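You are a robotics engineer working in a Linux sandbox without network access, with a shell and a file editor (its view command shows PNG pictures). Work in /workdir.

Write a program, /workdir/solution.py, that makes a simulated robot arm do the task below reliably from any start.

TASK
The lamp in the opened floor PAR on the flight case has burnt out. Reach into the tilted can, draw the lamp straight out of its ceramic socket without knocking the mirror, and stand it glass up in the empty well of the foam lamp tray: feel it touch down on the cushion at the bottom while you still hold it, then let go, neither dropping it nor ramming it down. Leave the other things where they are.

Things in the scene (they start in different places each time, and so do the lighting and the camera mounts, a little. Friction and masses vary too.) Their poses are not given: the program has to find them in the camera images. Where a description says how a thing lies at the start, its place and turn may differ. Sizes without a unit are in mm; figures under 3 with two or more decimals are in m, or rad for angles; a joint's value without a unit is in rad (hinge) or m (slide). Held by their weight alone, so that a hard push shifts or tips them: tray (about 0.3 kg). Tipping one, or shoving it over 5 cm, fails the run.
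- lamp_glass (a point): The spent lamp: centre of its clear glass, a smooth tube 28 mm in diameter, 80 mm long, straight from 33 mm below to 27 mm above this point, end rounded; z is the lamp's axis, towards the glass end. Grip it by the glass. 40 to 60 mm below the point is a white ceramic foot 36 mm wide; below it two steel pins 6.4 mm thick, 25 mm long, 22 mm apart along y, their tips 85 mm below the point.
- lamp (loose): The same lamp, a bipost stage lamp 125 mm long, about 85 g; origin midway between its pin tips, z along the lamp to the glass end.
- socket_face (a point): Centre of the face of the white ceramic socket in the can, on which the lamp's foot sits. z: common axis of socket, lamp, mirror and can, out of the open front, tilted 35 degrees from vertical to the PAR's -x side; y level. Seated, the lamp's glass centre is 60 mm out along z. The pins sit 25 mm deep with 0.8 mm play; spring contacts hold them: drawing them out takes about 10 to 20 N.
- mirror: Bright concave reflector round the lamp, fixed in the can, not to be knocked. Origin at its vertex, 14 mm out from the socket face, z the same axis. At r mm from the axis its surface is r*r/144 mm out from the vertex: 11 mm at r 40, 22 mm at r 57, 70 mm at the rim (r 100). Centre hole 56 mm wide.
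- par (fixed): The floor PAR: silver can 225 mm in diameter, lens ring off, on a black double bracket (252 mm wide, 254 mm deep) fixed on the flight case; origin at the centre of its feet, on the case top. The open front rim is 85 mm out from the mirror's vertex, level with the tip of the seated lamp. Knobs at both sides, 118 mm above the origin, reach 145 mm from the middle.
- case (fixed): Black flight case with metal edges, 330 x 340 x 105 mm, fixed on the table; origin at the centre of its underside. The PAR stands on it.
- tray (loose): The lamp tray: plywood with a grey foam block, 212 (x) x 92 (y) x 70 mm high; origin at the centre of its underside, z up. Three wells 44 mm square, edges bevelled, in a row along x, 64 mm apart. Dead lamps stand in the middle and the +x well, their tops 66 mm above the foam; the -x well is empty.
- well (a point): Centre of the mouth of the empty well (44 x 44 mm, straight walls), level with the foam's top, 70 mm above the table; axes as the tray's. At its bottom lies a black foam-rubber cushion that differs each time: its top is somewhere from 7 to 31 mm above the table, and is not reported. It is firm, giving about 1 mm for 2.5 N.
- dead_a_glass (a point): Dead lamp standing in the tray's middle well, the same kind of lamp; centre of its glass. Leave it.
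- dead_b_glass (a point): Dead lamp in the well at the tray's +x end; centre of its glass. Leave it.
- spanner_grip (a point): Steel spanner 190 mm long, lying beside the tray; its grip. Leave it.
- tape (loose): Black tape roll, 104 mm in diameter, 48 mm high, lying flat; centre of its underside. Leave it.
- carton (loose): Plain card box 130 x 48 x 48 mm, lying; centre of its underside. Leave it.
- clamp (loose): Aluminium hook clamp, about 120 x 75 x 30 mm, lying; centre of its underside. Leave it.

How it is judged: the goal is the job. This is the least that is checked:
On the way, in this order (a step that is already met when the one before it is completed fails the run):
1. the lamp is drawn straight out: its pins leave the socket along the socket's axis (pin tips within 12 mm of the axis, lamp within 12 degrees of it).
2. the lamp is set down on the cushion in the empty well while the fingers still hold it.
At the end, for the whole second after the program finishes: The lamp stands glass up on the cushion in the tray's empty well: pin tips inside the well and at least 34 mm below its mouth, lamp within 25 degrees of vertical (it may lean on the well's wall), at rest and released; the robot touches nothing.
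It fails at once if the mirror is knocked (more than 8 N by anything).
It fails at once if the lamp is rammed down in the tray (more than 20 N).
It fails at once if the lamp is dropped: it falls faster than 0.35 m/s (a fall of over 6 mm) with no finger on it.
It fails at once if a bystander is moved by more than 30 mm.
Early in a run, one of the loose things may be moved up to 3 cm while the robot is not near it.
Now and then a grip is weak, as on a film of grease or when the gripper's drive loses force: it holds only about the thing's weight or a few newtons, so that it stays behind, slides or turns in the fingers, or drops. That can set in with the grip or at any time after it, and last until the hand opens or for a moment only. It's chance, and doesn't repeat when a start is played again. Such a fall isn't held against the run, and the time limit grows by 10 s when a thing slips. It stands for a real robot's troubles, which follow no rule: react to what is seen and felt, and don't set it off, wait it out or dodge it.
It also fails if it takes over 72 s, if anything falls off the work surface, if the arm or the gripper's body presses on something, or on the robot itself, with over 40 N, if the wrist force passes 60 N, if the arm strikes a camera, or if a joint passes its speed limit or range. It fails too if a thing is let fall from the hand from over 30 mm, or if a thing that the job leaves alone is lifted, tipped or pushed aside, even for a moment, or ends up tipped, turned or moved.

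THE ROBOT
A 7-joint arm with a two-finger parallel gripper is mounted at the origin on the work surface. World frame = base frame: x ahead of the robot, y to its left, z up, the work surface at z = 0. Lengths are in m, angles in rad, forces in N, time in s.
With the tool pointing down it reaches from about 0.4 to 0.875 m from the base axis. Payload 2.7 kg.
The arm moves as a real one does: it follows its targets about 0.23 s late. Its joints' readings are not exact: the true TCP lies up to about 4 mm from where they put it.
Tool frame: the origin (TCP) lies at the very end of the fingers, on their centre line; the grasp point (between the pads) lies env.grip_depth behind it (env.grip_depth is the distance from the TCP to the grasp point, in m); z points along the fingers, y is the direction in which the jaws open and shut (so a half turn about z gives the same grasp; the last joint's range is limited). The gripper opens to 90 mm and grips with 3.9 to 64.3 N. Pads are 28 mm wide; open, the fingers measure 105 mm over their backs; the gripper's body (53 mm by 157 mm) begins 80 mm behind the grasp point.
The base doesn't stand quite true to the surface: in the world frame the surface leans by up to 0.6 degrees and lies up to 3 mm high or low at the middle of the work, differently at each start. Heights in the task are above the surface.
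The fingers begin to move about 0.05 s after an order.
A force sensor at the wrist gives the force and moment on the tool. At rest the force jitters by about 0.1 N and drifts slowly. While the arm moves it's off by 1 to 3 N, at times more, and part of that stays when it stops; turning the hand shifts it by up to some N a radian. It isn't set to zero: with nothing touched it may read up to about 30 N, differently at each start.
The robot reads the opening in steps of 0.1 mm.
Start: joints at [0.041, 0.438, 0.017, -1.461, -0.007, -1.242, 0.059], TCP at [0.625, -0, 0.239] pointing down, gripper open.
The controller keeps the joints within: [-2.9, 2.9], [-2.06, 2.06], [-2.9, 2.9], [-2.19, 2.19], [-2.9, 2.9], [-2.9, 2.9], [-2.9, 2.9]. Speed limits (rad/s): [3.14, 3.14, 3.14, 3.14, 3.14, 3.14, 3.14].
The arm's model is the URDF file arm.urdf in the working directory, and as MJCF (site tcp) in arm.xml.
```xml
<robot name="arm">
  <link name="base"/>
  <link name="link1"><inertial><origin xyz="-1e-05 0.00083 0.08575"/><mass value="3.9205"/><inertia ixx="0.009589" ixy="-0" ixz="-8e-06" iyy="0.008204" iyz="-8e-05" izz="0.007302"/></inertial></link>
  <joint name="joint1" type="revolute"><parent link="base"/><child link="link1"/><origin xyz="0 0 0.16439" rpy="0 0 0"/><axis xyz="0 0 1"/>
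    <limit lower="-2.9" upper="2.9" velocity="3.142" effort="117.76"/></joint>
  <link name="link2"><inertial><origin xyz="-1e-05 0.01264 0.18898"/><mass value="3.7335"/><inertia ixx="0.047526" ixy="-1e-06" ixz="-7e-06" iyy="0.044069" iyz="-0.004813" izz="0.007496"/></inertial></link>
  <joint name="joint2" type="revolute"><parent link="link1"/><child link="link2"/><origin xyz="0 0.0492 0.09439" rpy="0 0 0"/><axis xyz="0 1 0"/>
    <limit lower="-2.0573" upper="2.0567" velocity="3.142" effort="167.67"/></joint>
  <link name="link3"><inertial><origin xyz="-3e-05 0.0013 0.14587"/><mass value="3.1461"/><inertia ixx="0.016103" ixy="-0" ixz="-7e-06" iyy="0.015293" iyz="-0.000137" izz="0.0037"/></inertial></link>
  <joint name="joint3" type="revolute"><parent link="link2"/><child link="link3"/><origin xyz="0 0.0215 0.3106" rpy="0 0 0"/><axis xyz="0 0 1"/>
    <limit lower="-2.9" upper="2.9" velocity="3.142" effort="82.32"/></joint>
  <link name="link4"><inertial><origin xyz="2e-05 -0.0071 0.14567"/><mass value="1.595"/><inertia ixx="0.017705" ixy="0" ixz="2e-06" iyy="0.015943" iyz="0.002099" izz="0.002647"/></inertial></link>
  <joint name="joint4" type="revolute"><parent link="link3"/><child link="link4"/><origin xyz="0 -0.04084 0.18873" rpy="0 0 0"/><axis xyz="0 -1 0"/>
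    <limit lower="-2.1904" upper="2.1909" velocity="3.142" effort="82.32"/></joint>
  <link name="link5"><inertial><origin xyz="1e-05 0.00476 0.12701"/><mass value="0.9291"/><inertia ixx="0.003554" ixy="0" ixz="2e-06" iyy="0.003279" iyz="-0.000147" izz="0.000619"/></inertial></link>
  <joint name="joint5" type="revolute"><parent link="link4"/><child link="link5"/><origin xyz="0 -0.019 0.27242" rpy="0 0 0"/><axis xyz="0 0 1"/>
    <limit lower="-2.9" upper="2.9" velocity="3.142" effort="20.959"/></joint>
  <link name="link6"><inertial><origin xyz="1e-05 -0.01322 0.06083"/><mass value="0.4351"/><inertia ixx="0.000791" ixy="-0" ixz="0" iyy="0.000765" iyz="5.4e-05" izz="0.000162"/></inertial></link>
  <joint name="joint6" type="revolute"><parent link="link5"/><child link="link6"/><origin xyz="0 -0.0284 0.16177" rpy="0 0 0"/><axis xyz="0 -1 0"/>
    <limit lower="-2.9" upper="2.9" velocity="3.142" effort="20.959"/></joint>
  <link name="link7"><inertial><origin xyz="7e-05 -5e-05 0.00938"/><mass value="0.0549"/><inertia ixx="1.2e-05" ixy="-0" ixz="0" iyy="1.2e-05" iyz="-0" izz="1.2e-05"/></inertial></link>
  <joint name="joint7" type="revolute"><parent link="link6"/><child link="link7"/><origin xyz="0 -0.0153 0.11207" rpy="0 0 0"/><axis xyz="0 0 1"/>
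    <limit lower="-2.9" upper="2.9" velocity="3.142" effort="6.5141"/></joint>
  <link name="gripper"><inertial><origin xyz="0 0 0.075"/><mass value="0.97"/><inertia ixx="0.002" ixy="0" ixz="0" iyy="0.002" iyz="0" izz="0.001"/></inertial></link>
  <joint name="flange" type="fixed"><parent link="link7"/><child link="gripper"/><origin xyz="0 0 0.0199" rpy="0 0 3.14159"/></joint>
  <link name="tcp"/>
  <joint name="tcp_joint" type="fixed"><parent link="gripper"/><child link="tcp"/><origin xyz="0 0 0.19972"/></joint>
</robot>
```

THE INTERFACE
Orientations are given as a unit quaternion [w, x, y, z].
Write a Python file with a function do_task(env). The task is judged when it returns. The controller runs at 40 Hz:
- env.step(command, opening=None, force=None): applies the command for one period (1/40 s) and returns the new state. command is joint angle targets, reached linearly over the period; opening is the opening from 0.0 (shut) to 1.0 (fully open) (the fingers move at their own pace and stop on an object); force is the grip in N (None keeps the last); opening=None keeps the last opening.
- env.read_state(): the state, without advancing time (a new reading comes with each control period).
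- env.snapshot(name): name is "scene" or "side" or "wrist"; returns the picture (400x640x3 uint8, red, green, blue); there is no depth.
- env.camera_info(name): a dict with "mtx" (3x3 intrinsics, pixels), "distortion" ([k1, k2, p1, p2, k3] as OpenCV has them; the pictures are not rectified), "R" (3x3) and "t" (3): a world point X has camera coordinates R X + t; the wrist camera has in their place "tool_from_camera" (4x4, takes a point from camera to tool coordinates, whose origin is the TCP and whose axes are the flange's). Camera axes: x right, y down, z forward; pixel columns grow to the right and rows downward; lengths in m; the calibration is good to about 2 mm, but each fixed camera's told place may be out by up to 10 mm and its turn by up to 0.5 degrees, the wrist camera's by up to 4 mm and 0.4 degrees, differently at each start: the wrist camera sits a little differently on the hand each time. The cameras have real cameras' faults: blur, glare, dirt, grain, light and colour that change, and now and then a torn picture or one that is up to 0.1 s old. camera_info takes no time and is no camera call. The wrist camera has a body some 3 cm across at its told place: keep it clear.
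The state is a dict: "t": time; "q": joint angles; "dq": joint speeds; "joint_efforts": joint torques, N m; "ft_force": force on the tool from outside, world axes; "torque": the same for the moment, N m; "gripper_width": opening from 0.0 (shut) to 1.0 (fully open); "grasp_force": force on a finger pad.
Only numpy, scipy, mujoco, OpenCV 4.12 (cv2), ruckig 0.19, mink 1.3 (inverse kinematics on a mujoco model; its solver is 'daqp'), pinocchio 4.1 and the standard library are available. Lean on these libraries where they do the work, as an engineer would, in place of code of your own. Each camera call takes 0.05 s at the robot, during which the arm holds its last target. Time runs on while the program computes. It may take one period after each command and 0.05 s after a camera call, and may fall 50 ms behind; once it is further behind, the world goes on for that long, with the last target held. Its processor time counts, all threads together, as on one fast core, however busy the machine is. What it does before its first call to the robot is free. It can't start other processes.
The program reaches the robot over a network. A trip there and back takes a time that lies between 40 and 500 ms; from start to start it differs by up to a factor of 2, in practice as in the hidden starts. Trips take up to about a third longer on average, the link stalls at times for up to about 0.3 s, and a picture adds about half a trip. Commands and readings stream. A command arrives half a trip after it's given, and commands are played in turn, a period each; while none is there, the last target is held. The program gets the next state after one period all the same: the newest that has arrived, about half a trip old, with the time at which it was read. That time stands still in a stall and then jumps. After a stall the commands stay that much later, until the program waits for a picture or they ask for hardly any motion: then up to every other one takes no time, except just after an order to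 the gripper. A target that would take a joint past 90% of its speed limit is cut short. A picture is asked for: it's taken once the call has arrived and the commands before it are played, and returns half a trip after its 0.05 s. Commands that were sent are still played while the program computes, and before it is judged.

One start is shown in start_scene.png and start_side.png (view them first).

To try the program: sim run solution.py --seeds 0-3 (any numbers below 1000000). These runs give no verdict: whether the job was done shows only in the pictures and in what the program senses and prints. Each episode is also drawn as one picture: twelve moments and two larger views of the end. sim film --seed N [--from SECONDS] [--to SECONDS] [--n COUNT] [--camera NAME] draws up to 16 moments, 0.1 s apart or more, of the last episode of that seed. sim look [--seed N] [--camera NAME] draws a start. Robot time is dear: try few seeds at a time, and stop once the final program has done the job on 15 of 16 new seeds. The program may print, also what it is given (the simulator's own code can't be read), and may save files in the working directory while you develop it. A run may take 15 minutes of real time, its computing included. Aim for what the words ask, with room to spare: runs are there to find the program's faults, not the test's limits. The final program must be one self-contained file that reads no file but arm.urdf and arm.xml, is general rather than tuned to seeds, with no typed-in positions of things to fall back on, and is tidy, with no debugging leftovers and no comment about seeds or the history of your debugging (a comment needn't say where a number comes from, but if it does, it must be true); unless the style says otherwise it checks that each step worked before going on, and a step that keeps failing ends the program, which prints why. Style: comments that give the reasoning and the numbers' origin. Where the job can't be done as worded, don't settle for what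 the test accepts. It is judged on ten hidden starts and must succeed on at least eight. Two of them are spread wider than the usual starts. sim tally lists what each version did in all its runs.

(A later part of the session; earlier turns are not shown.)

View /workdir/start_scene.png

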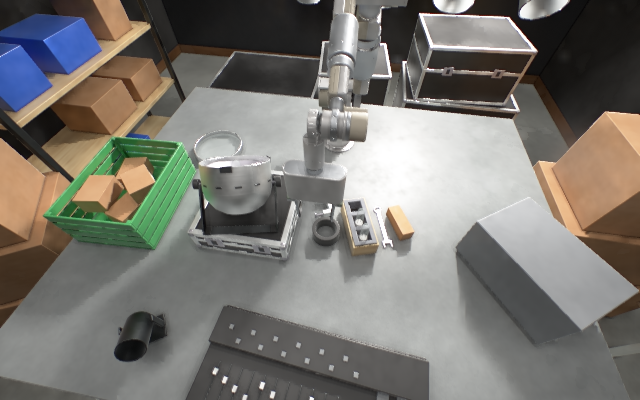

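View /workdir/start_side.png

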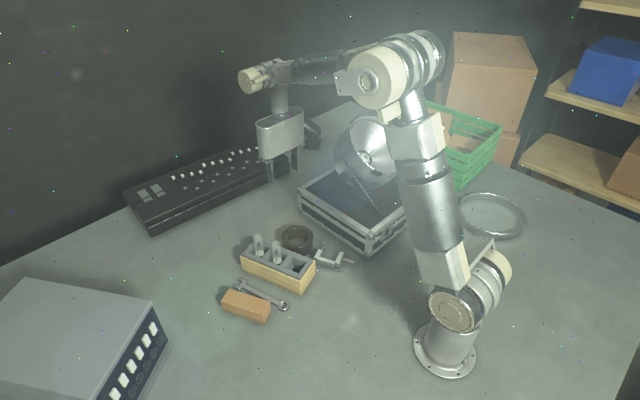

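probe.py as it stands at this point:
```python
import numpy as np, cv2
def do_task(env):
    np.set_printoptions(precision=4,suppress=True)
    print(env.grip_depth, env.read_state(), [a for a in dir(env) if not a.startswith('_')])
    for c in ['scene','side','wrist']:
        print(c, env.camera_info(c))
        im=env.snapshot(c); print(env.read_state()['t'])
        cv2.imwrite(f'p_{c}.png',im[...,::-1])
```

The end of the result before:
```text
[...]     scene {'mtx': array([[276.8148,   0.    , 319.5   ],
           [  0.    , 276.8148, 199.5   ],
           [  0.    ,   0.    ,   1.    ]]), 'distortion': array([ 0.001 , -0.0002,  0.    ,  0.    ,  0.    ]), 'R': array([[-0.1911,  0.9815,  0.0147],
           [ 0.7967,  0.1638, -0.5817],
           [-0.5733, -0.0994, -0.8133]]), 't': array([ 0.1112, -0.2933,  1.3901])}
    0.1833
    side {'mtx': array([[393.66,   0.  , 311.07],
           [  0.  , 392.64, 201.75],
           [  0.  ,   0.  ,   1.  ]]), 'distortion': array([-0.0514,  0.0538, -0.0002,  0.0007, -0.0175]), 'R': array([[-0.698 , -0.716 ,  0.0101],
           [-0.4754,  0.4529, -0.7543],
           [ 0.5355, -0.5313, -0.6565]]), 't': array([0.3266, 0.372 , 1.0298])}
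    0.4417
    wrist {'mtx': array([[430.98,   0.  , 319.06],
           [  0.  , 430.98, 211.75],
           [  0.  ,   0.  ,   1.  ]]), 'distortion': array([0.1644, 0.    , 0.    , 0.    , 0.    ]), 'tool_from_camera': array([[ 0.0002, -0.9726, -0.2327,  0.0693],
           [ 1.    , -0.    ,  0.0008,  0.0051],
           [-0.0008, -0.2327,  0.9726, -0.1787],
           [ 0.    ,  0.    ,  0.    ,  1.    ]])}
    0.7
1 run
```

```bash
cd /workdir; python3 -c "
import cv2,numpy as np
for i in range(1,5): print(cv2.imread(f'pics/look_{i}.png').shape)
a=[cv2.imread(f'p_{c}.png') for c in ['scene','side','wrist']]+[cv2.imread('pics/look_4.png')]
cv2.imwrite('m.png',np.vstack([np.hstack(a[:2]),np.hstack(a[2:])]))
cv2.imwrite('m2.png',np.vstack([cv2.imread(f'pics/look_{i}.png') for i in (1,2,3)]))
"; ls pics
```

View /workdir/m.png

View /workdir/m2.png

```text
(400, 640, 3)
(400, 640, 3)
(400, 640, 3)
(400, 640, 3)
look_1.png
look_2.png
look_3.png
look_4.png
```

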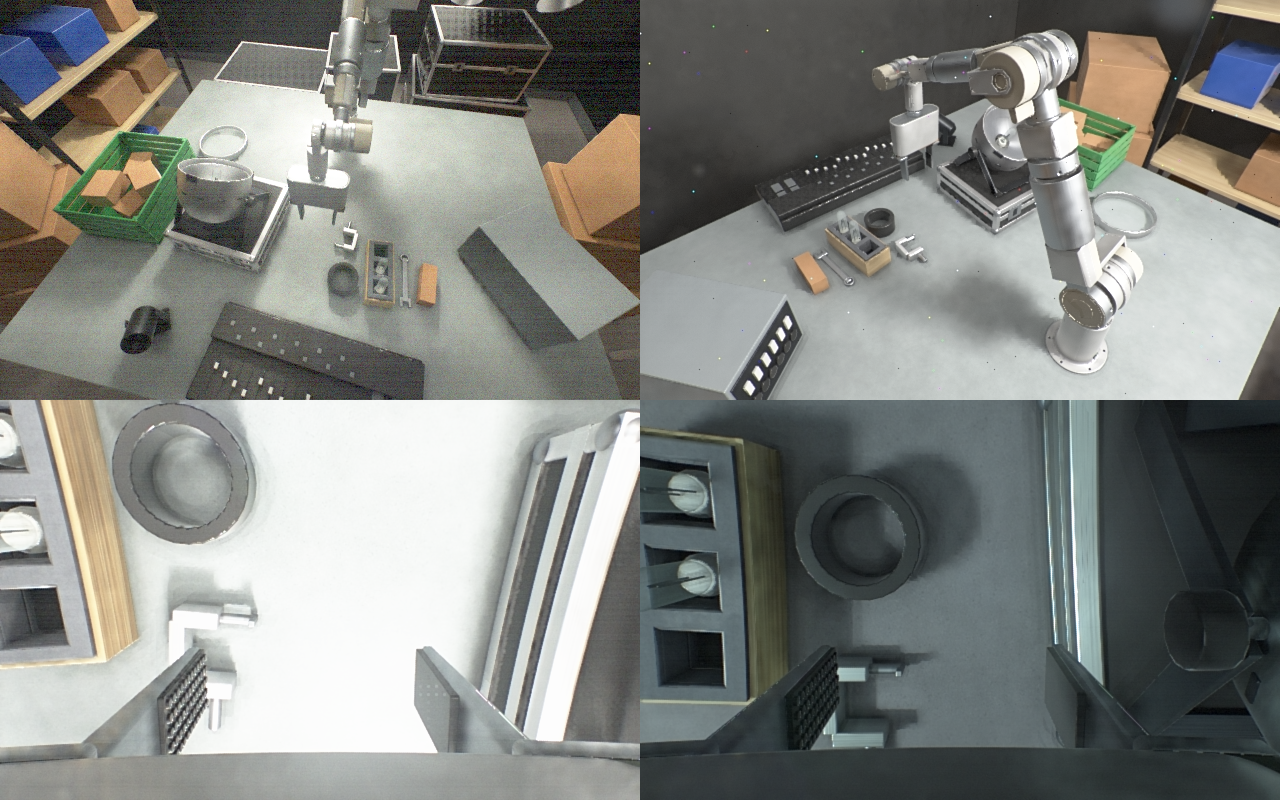

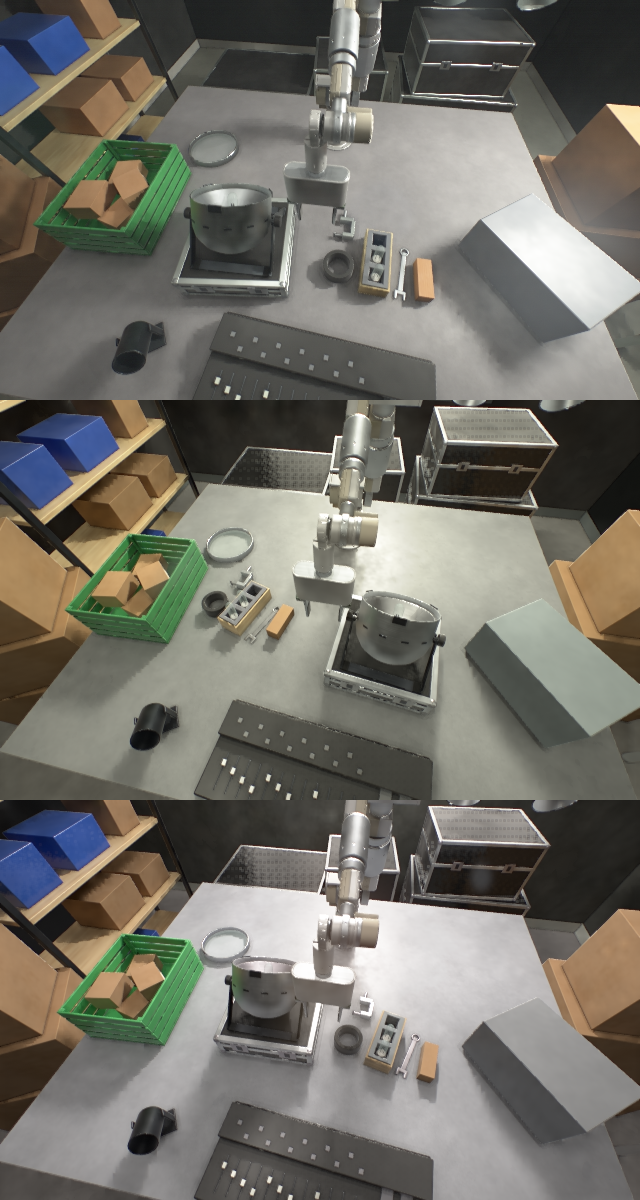

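```bash
cd /workdir; time (for s in $(seq 4 19); do sim look --seed $s; done) >/dev/null; python3 -c "
import cv2,numpy as np
a=[cv2.imread(f'pics/look_{i}.png')[80:340,120:520] for i in range(5,21)]
cv2.imwrite('m.png',np.vstack([np.hstack(a[i:i+4]) for i in range(0,16,4)]))
"; sim tally
```

View /workdir/m.png

```text
version 1, probe.py: 1 runs, on seeds 0; peak wrist force 0 N, highest fall 0 mm, largest shift of a thing to be left alone 0 mm
The program as it stands hasn't run.

real	0m37.524s
user	0m0.338s
sys	0m0.059s
```

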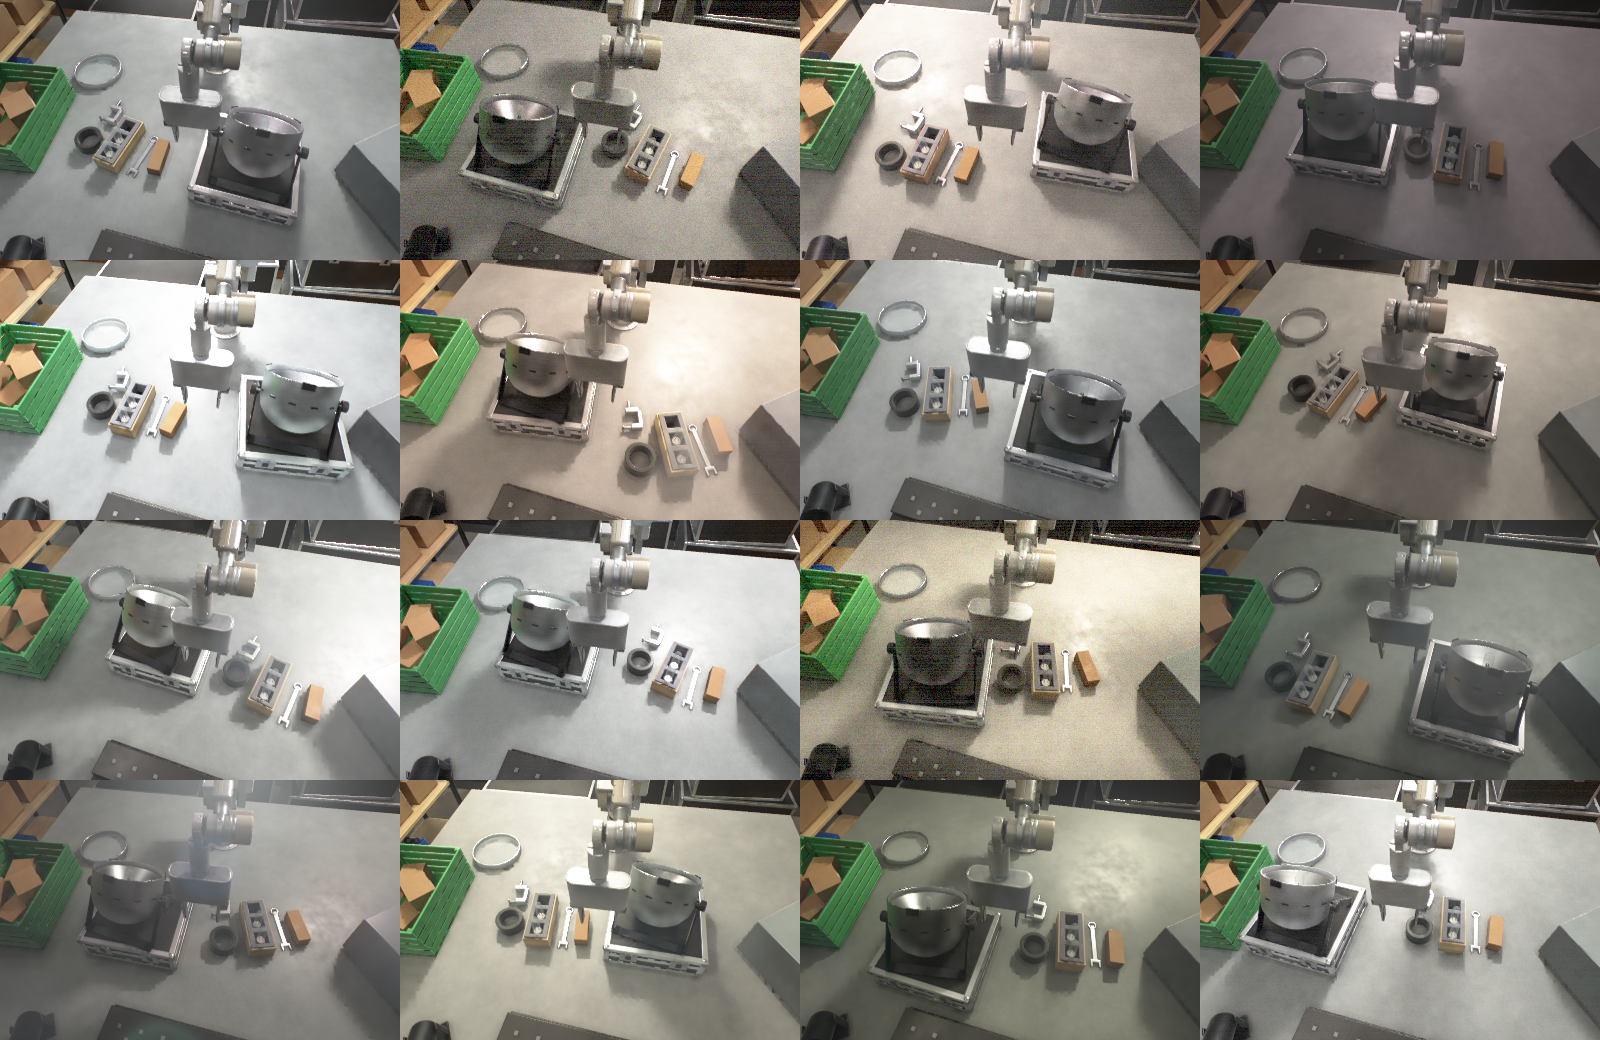

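```bash
cd /workdir; mkdir -p data; cat > base.py <<'E'
import cv2, mink, mujoco, numpy as np, ruckig
from scipy.spatial.transform import Rotation
DT=1/40
def pose(R,p):
    T=np.eye(4);T[:3,:3]=R;T[:3,3]=p;return T
def rot(a,ang): return Rotation.from_euler(a,ang).as_matrix()
DOWN=np.diag([1.,-1,-1])
class Arm:
    def __init__(s,env):
        s.model=mujoco.MjModel.from_xml_path('arm.xml')
        s.conf=mink.Configuration(s.model)
        s.task=mink.FrameTask('tcp','site',1.0,0.3)
        s.post=mink.PostureTask(s.model,cost=np.array([0,0,1,0,.3,0,0])*2e-3); s.post.set_target(np.zeros(7))
        s.lim=[mink.ConfigurationLimit(s.model,min_distance_from_limits=0.04)]
        s.env=env
        if env:
            s.state=env.read_state(); s.q=s.state['q'].copy(); s.T=s.fk(s.q)
    def fk(s,q):
        s.conf.update(q); return s.conf.get_transform_frame_to_world('tcp','site').as_matrix()
    def ik(s,T,q,n=2):
        s.conf.update(q); s.task.set_target(mink.SE3.from_matrix(T))
        for _ in range(n):
            s.conf.integrate_inplace(mink.solve_ik(s.conf,[s.task,s.post],1.0,'daqp',damping=1e-4,limits=s.lim),1.0)
        return s.conf.q.copy()
    def send(s,T,**k):
        s.q=s.ik(T,s.q); s.T=T; s.state=s.env.step(s.q,**k)
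    def move(s,T,v=.35,w=1.0):
        A=s.T; d=T[:3,3]-A[:3,3]; r=Rotation.from_matrix(T[:3,:3]@A[:3,:3].T).as_rotvec()
        n=int(max(np.linalg.norm(d)/v,np.linalg.norm(r)/w,.3)*1.9/DT)
        for i in range(1,n+1):
            u=i/n;u=u**3*(10-15*u+6*u*u)
            s.send(pose(Rotation.from_rotvec(r*u).as_matrix()@A[:3,:3],A[:3,3]+d*u))
    def hold(s,t):
        for _ in range(int(t/DT)): s.state=s.env.step(s.q)
E
cat base.py > probe.py; cat >> probe.py <<'E'
import pickle,time,glob
def do_task(env):
    a=Arm(env); out=[]
    def snap(c):
        im=env.snapshot(c); a.hold(.1); out.append((c,im,env.camera_info(c),a.fk(a.state['q']))); print(c,a.state['t'],(a.fk(a.state['q'])-a.T)[:3,3],a.q.round(2),a.state['ft_force'].round(1))
    a.move(pose(DOWN,[.61,0,.48]))
    for az in (0,-.4,.4):
        Z=rot('z',az)
        a.move(pose(Z@rot('y',-.3)@DOWN,Z@[.62,0,.58])); a.hold(.5)
        if az==0: snap('scene'); snap('side')
        snap('wrist')
    pickle.dump(out,open('data/s_%d.pkl'%(abs(env.camera_info('scene')['t'][0])*1e6),'wb'))
E
sim run probe.py --seeds 0-3; ls -tr data;  python3 -c "
import cv2,numpy as np,pickle,glob
r=[np.hstack([o[1][...,::-1] for o in pickle.load(open(f,'rb'))][2:]) for f in sorted(glob.glob('data/s_*'))]
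cv2.imwrite('m.png',np.vstack(r))
r=[np.hstack([o[1][...,::-1] for o in pickle.load(open(f,'rb'))][:2]) for f in sorted(glob.glob('data/s_*'))]
cv2.imwrite('m2.png',np.vstack(r))"
```

View /workdir/m.png

View /workdir/m2.png

```text
seed 0: ran (10.49 s)
  peaks (forces smoothed over 0.04 s; joint_speed as a share of its limit): {'wrist_N': 1.7, 'joint_speed': 0.23}
  printed:
    scene 2.6583 [ 0.00014206  0.00011387 -0.00046034] [ 0.06  0.23 -0.   -0.98 -0.02 -1.63  0.06] [  7.6  15.  -25. ]
    side 3.0167 [ 2.86325874e-05  3.75929207e-05 -4.41439170e-05] [ 0.06  0.23 -0.   -0.98 -0.02 -1.63  0.06] [  7.5  14.7 -24.9]
    wrist 3.375 [-2.61471489e-06 -4.94155900e-06  5.69579143e-05] [ 0.06  0.23 -0.   -0.98 -0.02 -1.63  0.06] [  7.6  14.8 -25.1]
    wrist 5.575 [ 2.50000590e-04  5.04709023e-04 -5.17192187e-05] [-0.3   0.24 -0.05 -0.98 -0.   -1.63  0.05] [  7.9  14.6 -24.8]
    wrist 9.05 [ 5.40400678e-05 -1.40024751e-04 -9.72255277e-06] [ 0.43  0.22  0.05 -0.99 -0.03 -1.63  0.07] [  7.   14.7 -24.9]
seed 1: ran (10.37 s)
  peaks (forces smoothed over 0.04 s; joint_speed as a share of its limit): {'wrist_N': 1.71, 'joint_speed': 0.23}
  printed:
    scene 2.6333 [ 0.00018508  0.000201   -0.00051354] [ 0.06  0.23 -0.   -0.98 -0.02 -1.63  0.06] [  2.  -13.7  -6.4]
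    side 2.9917 [ 3.14505128e-05  6.33666299e-05 -2.45425341e-05] [ 0.06  0.23 -0.   -0.98 -0.02 -1.63  0.06] [  1.9 -13.7  -6.5]
    wrist 3.325 [-3.81667660e-06  2.38009539e-05 -4.85146227e-06] [ 0.06  0.23 -0.   -0.98 -0.02 -1.63  0.06] [  1.9 -13.6  -6.4]
    wrist 5.5 [ 2.04447505e-04  4.30394585e-04 -7.50255568e-05] [-0.3   0.24 -0.05 -0.98 -0.   -1.63  0.05] [  1.8 -14.1  -6.1]
    wrist 8.95 [ 6.39519182e-05 -1.71939044e-04  4.21833836e-05] [ 0.43  0.22  0.05 -0.99 -0.03 -1.63  0.07] [  2.2 -13.7  -6.2]
seed 2: ran (10.16 s)
  peaks (forces smoothed over 0.04 s; joint_speed as a share of its limit): {'wrist_N': 1.71, 'joint_speed': 0.23}
  printed:
    scene 2.6083 [ 0.00018757  0.00015816 -0.00047548] [ 0.06  0.23 -0.   -0.98 -0.02 -1.63  0.06] [ -0.7  -5.4 -21.4]
    side 2.9167 [5.59672829e-05 3.97100447e-05 3.84262271e-05] [ 0.06  0.23 -0.   -0.98 -0.02 -1.63  0.06] [ -0.5  -5.5 -21.2]
    wrist 3.2167 [9.00462648e-06 3.11657264e-05 7.41605435e-05] [ 0.06  0.23 -0.   -0.98 -0.02 -1.63  0.06] [ -0.6  -5.6 -21.2]
    wrist 5.35 [ 0.00028355  0.00057667 -0.00011587] [-0.3   0.24 -0.05 -0.98 -0.   -1.63  0.05] [ -0.7  -5.6 -21.2]
    wrist 8.7583 [ 5.45524535e-05 -1.68587816e-04 -1.68451217e-05] [ 0.43  0.22  0.05 -0.99 -0.03 -1.63  0.07] [ -0.5  -5.5 -21.3]
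seed 3: ran (10.28 s)
  peaks (forces smoothed over 0.04 s; joint_speed as a share of its limit): {'wrist_N': 1.72, 'joint_speed': 0.23}
  printed:
    scene 2.625 [ 0.00016595  0.00014439 -0.00053748] [ 0.06  0.23 -0.   -0.98 -0.02 -1.63  0.06] [ 7.1 -0.1 -0. ]
    side 2.9417 [ 3.07922390e-05  4.20196453e-05 -4.28350085e-05] [ 0.06  0.23 -0.   -0.98 -0.02 -1.63  0.06] [ 6.9 -0.4  0.1]
    wrist 3.275 [ 2.92100591e-06  1.10693927e-05 -7.69687993e-06] [ 0.06  0.23 -0.   -0.98 -0.02 -1.63  0.06] [ 6.8 -0.2  0.2]
    wrist 5.4417 [ 2.45120085e-04  5.14567832e-04 -6.02423664e-05] [-0.3   0.24 -0.05 -0.98 -0.   -1.63  0.05] [ 7.  -0.3  0.4]
    wrist 8.8667 [ 5.68163136e-05 -2.15156718e-04  3.10223512e-05] [ 0.43  0.22  0.05 -0.99 -0.03 -1.63  0.07] [ 6.7 -0.2 -0. ]
seed 0 drawn, picture: /workdir/pics/film_5_0.png
seed 1 drawn, picture: /workdir/pics/film_5_1.png
seed 2 drawn, picture: /workdir/pics/film_5_2.png
seed 3 drawn, picture: /workdir/pics/film_5_3.png
4 run
s_126233.pkl
s_78732.pkl
s_131653.pkl
s_111203.pkl
```

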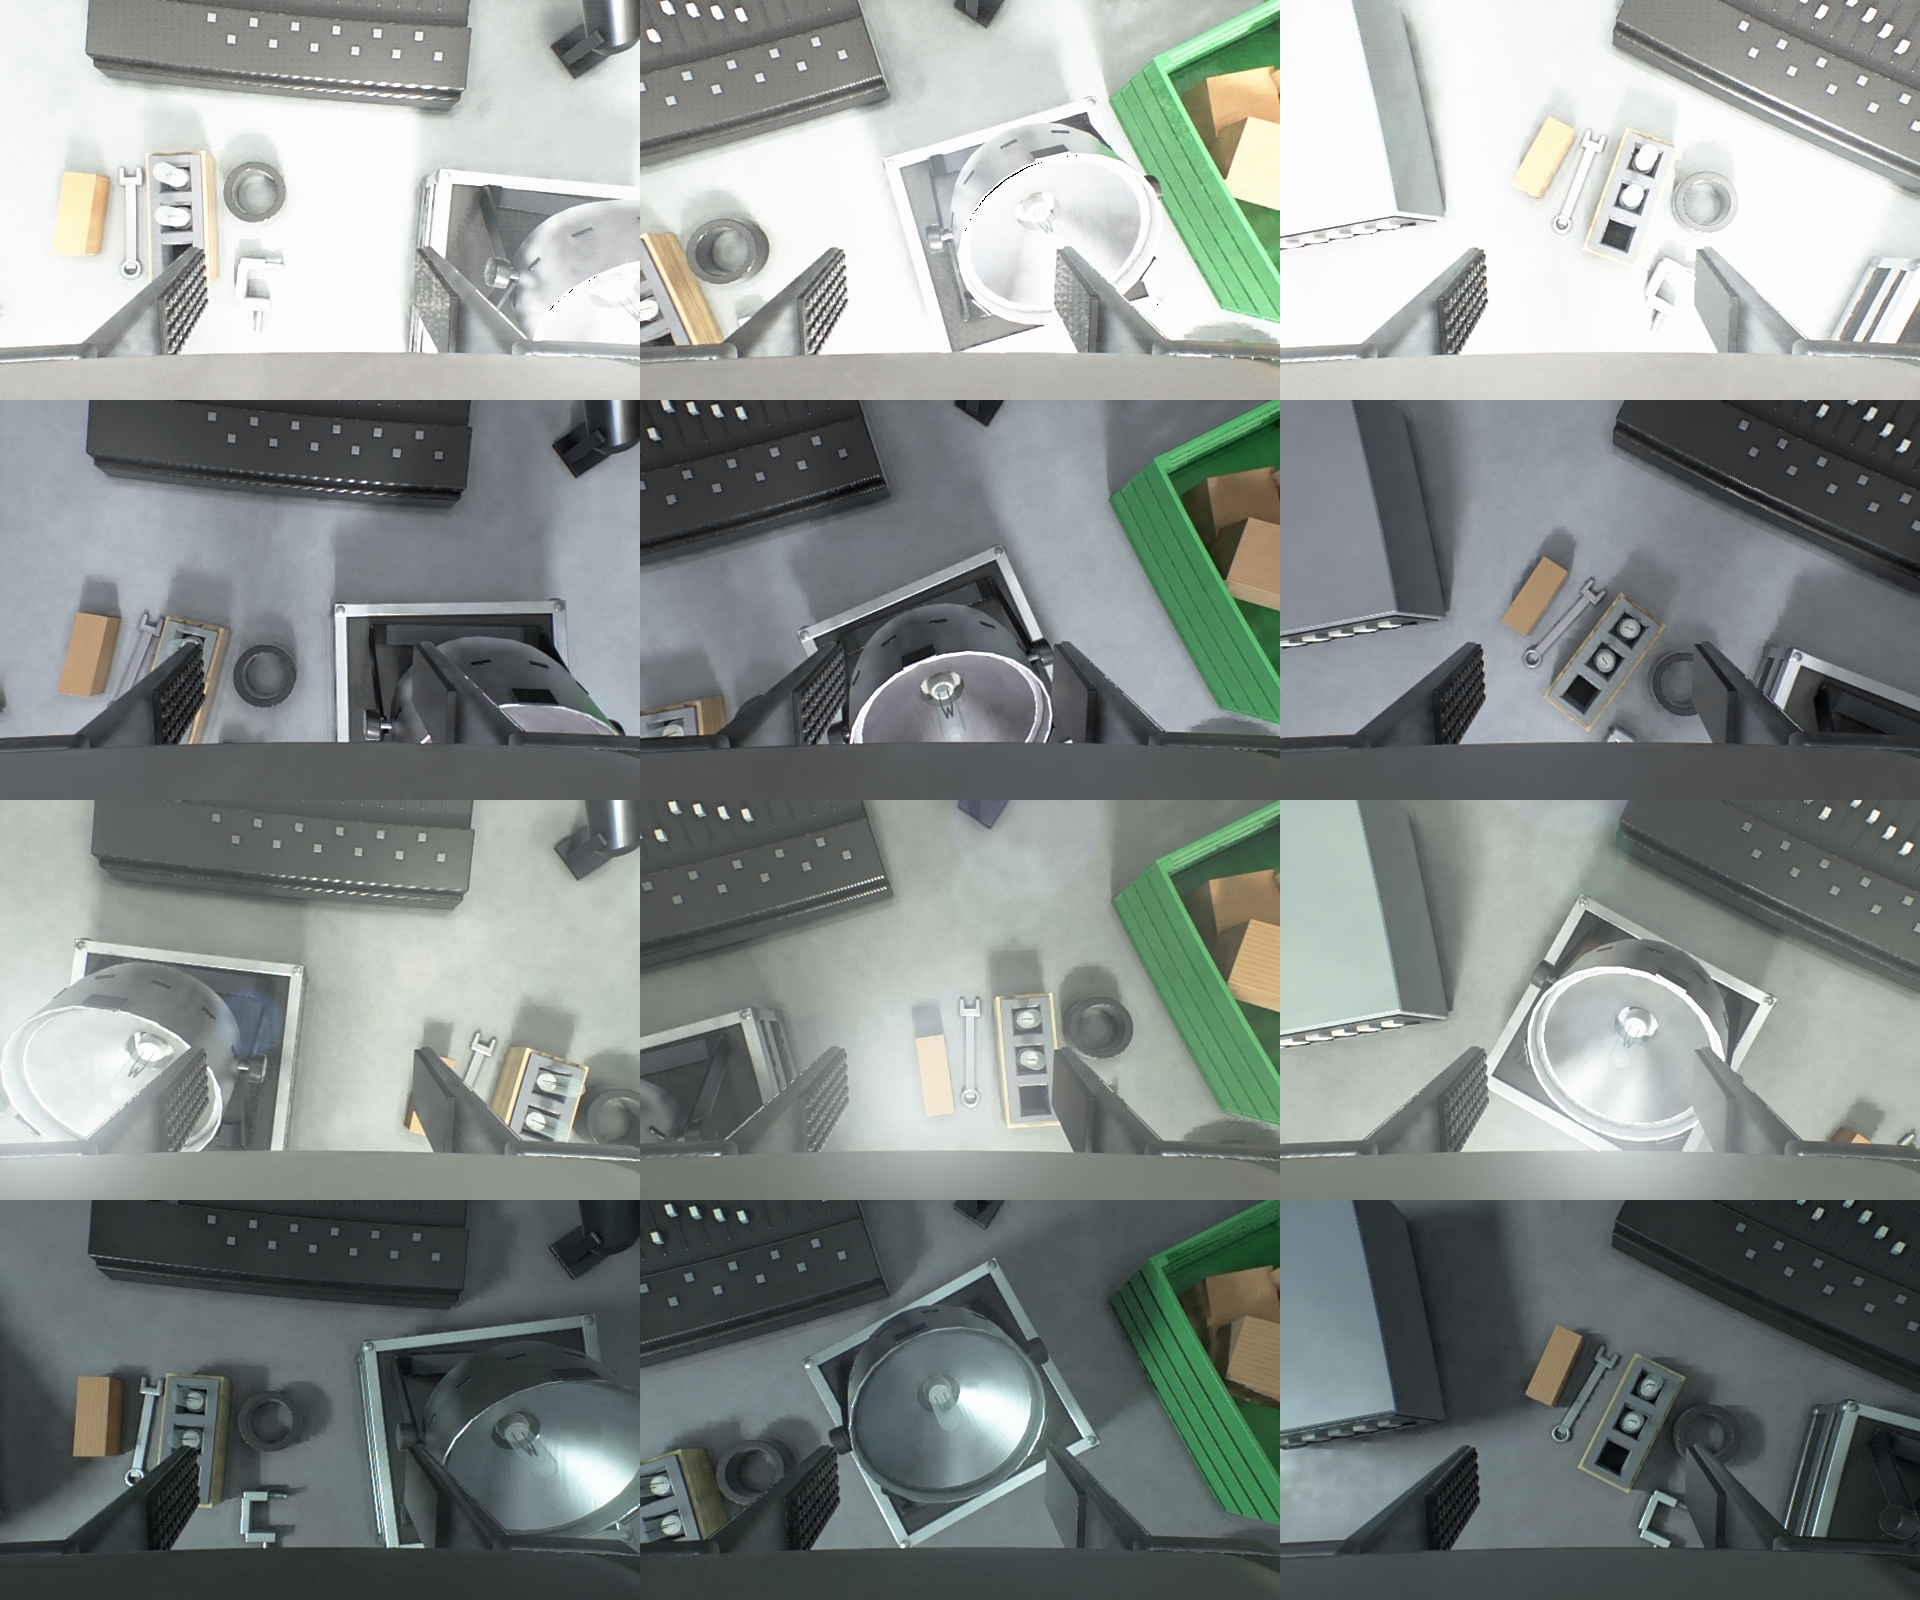

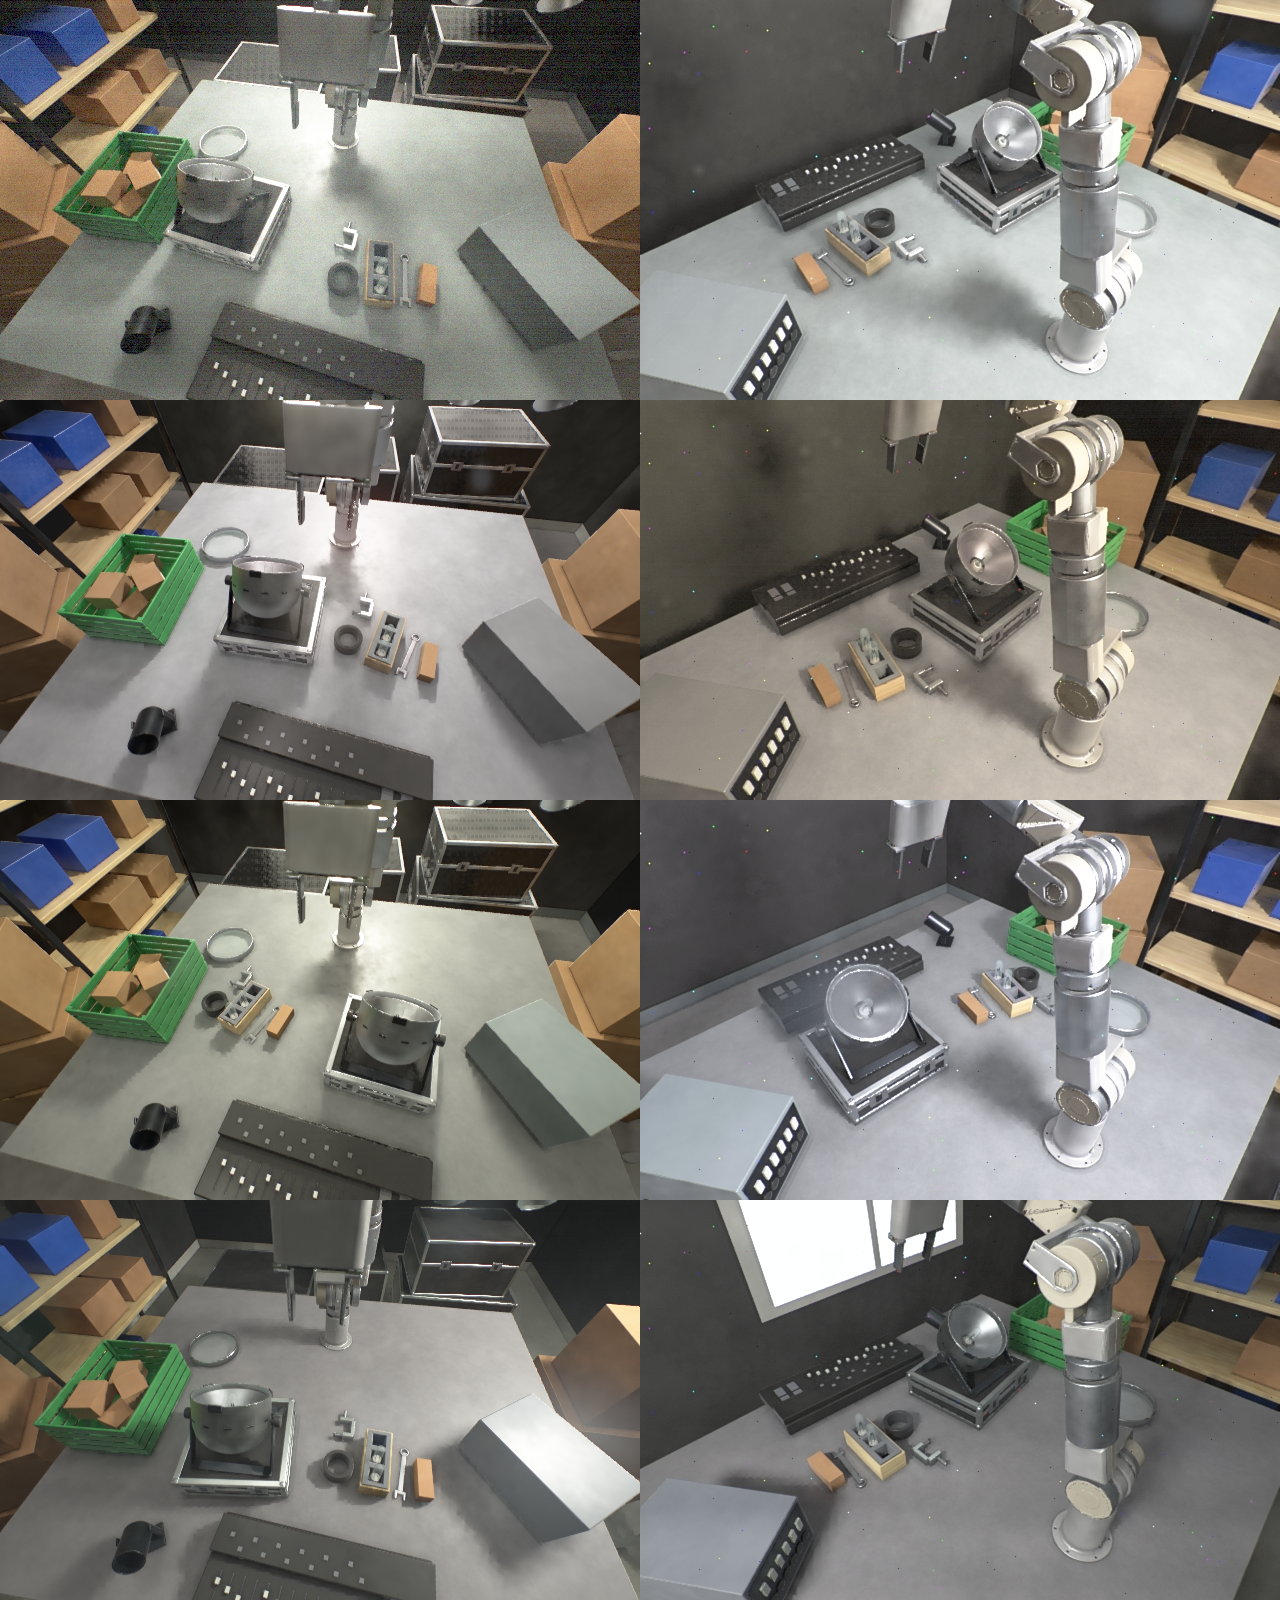

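```bash
cd /workdir; cat > vis.py <<'E'
from base import *
from scipy.optimize import least_squares
TILT=np.radians(35)
BINS=8
class View:
    def __init__(s,img,info,tool=None):
        s.K=np.asarray(info['mtx'],float)
        s.img=cv2.undistort(img,s.K,np.asarray(info['distortion']))
        s.valid=cv2.erode(cv2.undistort(np.full(img.shape[:2],255,np.uint8),s.K,np.asarray(info['distortion'])),np.ones((7,7),np.uint8),borderValue=0)>250
        s.tool=tool
        if 'R' in info: s.E=pose(info['R'],info['t'])
        else: s.E=np.linalg.inv(tool@info['tool_from_camera'])
        s.eye=-s.E[:3,:3].T@s.E[:3,3]
        s.P=s.K@s.E[:3]
        s.smooth=cv2.GaussianBlur(s.img.astype(np.float32),(0,0),.9)
    def project(s,X):
        h=X@s.P[:,:3].T.astype(X.dtype)+s.P[:,3].astype(X.dtype)
        return h[...,:2]/np.maximum(h[...,2:],1e-3)
    def edge_maps(s,spread):
        g=np.log(s.smooth+25)
        gx=cv2.Sobel(g,-1,1,0,scale=1/8);gy=cv2.Sobel(g,-1,0,1,scale=1/8)
        xx,yy,xy=(gx*gx).mean(2),(gy*gy).mean(2),(gx*gy).mean(2)
        e=xx+yy; floor=max(6*np.median(e),.012**2)
        out=[]
        for b in range(BINS):
            a=2*np.pi*b/BINS
            c=np.maximum(((xx-yy)*np.cos(a)+2*xy*np.sin(a))/(e+1e-9),0).astype(np.float32)
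            m=c*c*e/(e+floor)*s.valid
            out.append((cv2.GaussianBlur(m,(0,0),spread)-.7*cv2.blur(m,(21,21)))*s.valid)
        return np.stack(out)
    def index(s,uv):
        return np.clip(uv[...,1]+.5,0,399).astype(int),np.clip(uv[...,0]+.5,0,639).astype(int)
def circle(r,z,n):
    a=np.arange(n)*2*np.pi/n
    return np.c_[r*np.cos(a),r*np.sin(a),np.full(n,z)],np.c_[-np.sin(a),np.cos(a),np.zeros(n)]
def rect(cx,lx,ly,z,step,trim=0):
    P=[];D=[]
    c=np.array([[1,-1],[1,1],[-1,1],[-1,-1],[1,-1]])*[lx/2,ly/2]+[cx,0]
    for a,b in zip(c,c[1:]):
        L=np.linalg.norm(b-a);d=(b-a)/L;n=max(2,round((L-2*trim)/step))
        for u in (np.arange(n)+.5)/n: P.append([*(a+d*(trim+u*(L-2*trim))),z]);D.append([*d,0])
    return np.array(P),np.array(D)
def join(*m): return tuple(np.concatenate(x) for x in zip(*m))
def score(views,maps,model,R,places):
    P,D=model; X=(places[:,None]+P@R.T).astype(np.float32); d=(D@R.T*.005).astype(np.float32)
    tot=0
    for v,m in zip(views,maps):
        uv=v.project(X); t=v.project(X+d)-uv
        b=np.rint(np.arctan2(t[...,0],-t[...,1])*BINS/np.pi).astype(int)%BINS
        tot=tot+m[(b,*v.index(uv))].mean(1)
    return tot/len(views)
def grid(*ax): return np.stack(np.meshgrid(*ax,indexing='ij'),-1).reshape(-1,len(ax))
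def parR(yaw): return rot('z',yaw)@rot('y',-TILT)
def draw(v,X,im=None,col=(0,0,255),k=1):
    if im is None: im=cv2.resize(v.img[...,::-1],None,fx=k,fy=k,interpolation=cv2.INTER_CUBIC)
    for p in v.project(X): cv2.circle(im,tuple(int(x) for x in np.clip(((p+.5)*k-.5)*16,-1e6,1e6)),14,col,-1,cv2.LINE_AA,4)
    return im
E
cat > t1.py <<'E'
from vis import *
import pickle,glob,time
np.set_printoptions(precision=3,suppress=True)
rows=[]
for f in sorted(glob.glob('data/s_*')):
    V=[View(o[1],o[2],o[3]) for o in pickle.load(open(f,'rb'))]
    t0=time.process_time()
    M=[v.edge_maps(2.) for v in V[:2]]; M1=[v.edge_maps(1.3) for v in V]
    def best(V,M,model,Rf,yaws,pl):
        S=np.array([score(V,M,model,Rf(y),pl) for y in yaws]); i,j=np.unravel_index(S.argmax(),S.shape)
        far=np.linalg.norm(pl-pl[j],axis=1)>.08
        print('  ',pl[j],np.degrees(yaws[i]).round(1),S.max().round(3),S[:,far].max().round(3) if far.any() else '')
        return pl[j],yaws[i]
    print(f)
    rim=circle(.111,0,32)
    p,y=best(V[:2],M,rim,parR,np.radians(np.arange(-60,61,10)),grid(np.arange(.3,.9,.012),np.arange(-.55,.55,.012),[.27,.285,.3,.315]))
    d=np.arange(-.021,.022,.003);rim=circle(.111,0,64)
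    p,y=best(V,M1,rim,parR,y+np.radians(np.arange(-14,15,2)),p+grid(d,d,d))
    case=join(rect(0,.33,.34,0,.03),rect(0,.29,.30,0,.03))
    pc,yc=best(V,M1,case,lambda y:rot('z',y),y+np.radians(np.arange(-14,15,1)),grid(p[0]+np.arange(-.02,.1,.003),p[1]+np.arange(-.06,.06,.003),[.105]))
    tray=join(rect(0,.212,.092,0,.025),*[rect(c,.046,.046,0,.02) for c in (-.064,0,.064)])
    pt,yt=best(V[:2],M1,tray,lambda y:rot('z',y),np.radians(np.arange(-60,61,6)),grid(np.arange(.35,.9,.007),np.arange(-.55,.55,.007),[.07]))
    print(time.process_time()-t0, rot('z',-yc)@(p-pc))
    X=np.vstack([p+rim[0]@parR(y).T,pc+case[0]@rot('z',yc).T,pt+tray[0]@rot('z',yt).T])
    rows.append(np.hstack([draw(V[i],X) for i in (1,3,4)]))
cv2.imwrite('m.png',np.vstack(rows))
E
python3 t1.py
```

View /workdir/m.png

```text
data/s_111203.pkl
   [ 0.528 -0.334  0.285] -10.0 0.242 0.144
   [ 0.534 -0.349  0.279] -2.0 0.166 
   [ 0.562 -0.343  0.105] -6.0 0.159 0.043
   [0.658 0.227 0.07 ] 0.0 0.202 0.167
5.053217724 [-0.027 -0.009  0.174]
data/s_126233.pkl
   [ 0.492 -0.202  0.285] 0.0 0.304 0.172
   [ 0.486 -0.205  0.279] 0.0 0.211 
   [ 0.526 -0.202  0.105] 1.0 0.214 0.056
   [0.567 0.22  0.07 ] -12.0 0.291 0.151
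4.825677464000001 [-0.04  -0.002  0.174]
data/s_131653.pkl
   [0.576 0.23  0.285] 0.0 0.298 0.163
   [0.576 0.212 0.285] -8.0 0.239 
   [0.604 0.206 0.105] -6.0 0.2 0.049
   [ 0.518 -0.326  0.07 ] -18.0 0.271 0.158
4.885583487 [-0.028  0.003  0.18 ]
data/s_78732.pkl
   [ 0.612 -0.262  0.27 ] 10.0 0.332 0.189
   [ 0.606 -0.256  0.27 ] 4.0 0.242 
   [ 0.64  -0.259  0.105] 6.0 0.24 0.065
   [0.644 0.199 0.07 ] -6.0 0.252 0.171
4.637287052000001 [-0.034  0.007  0.165]
```

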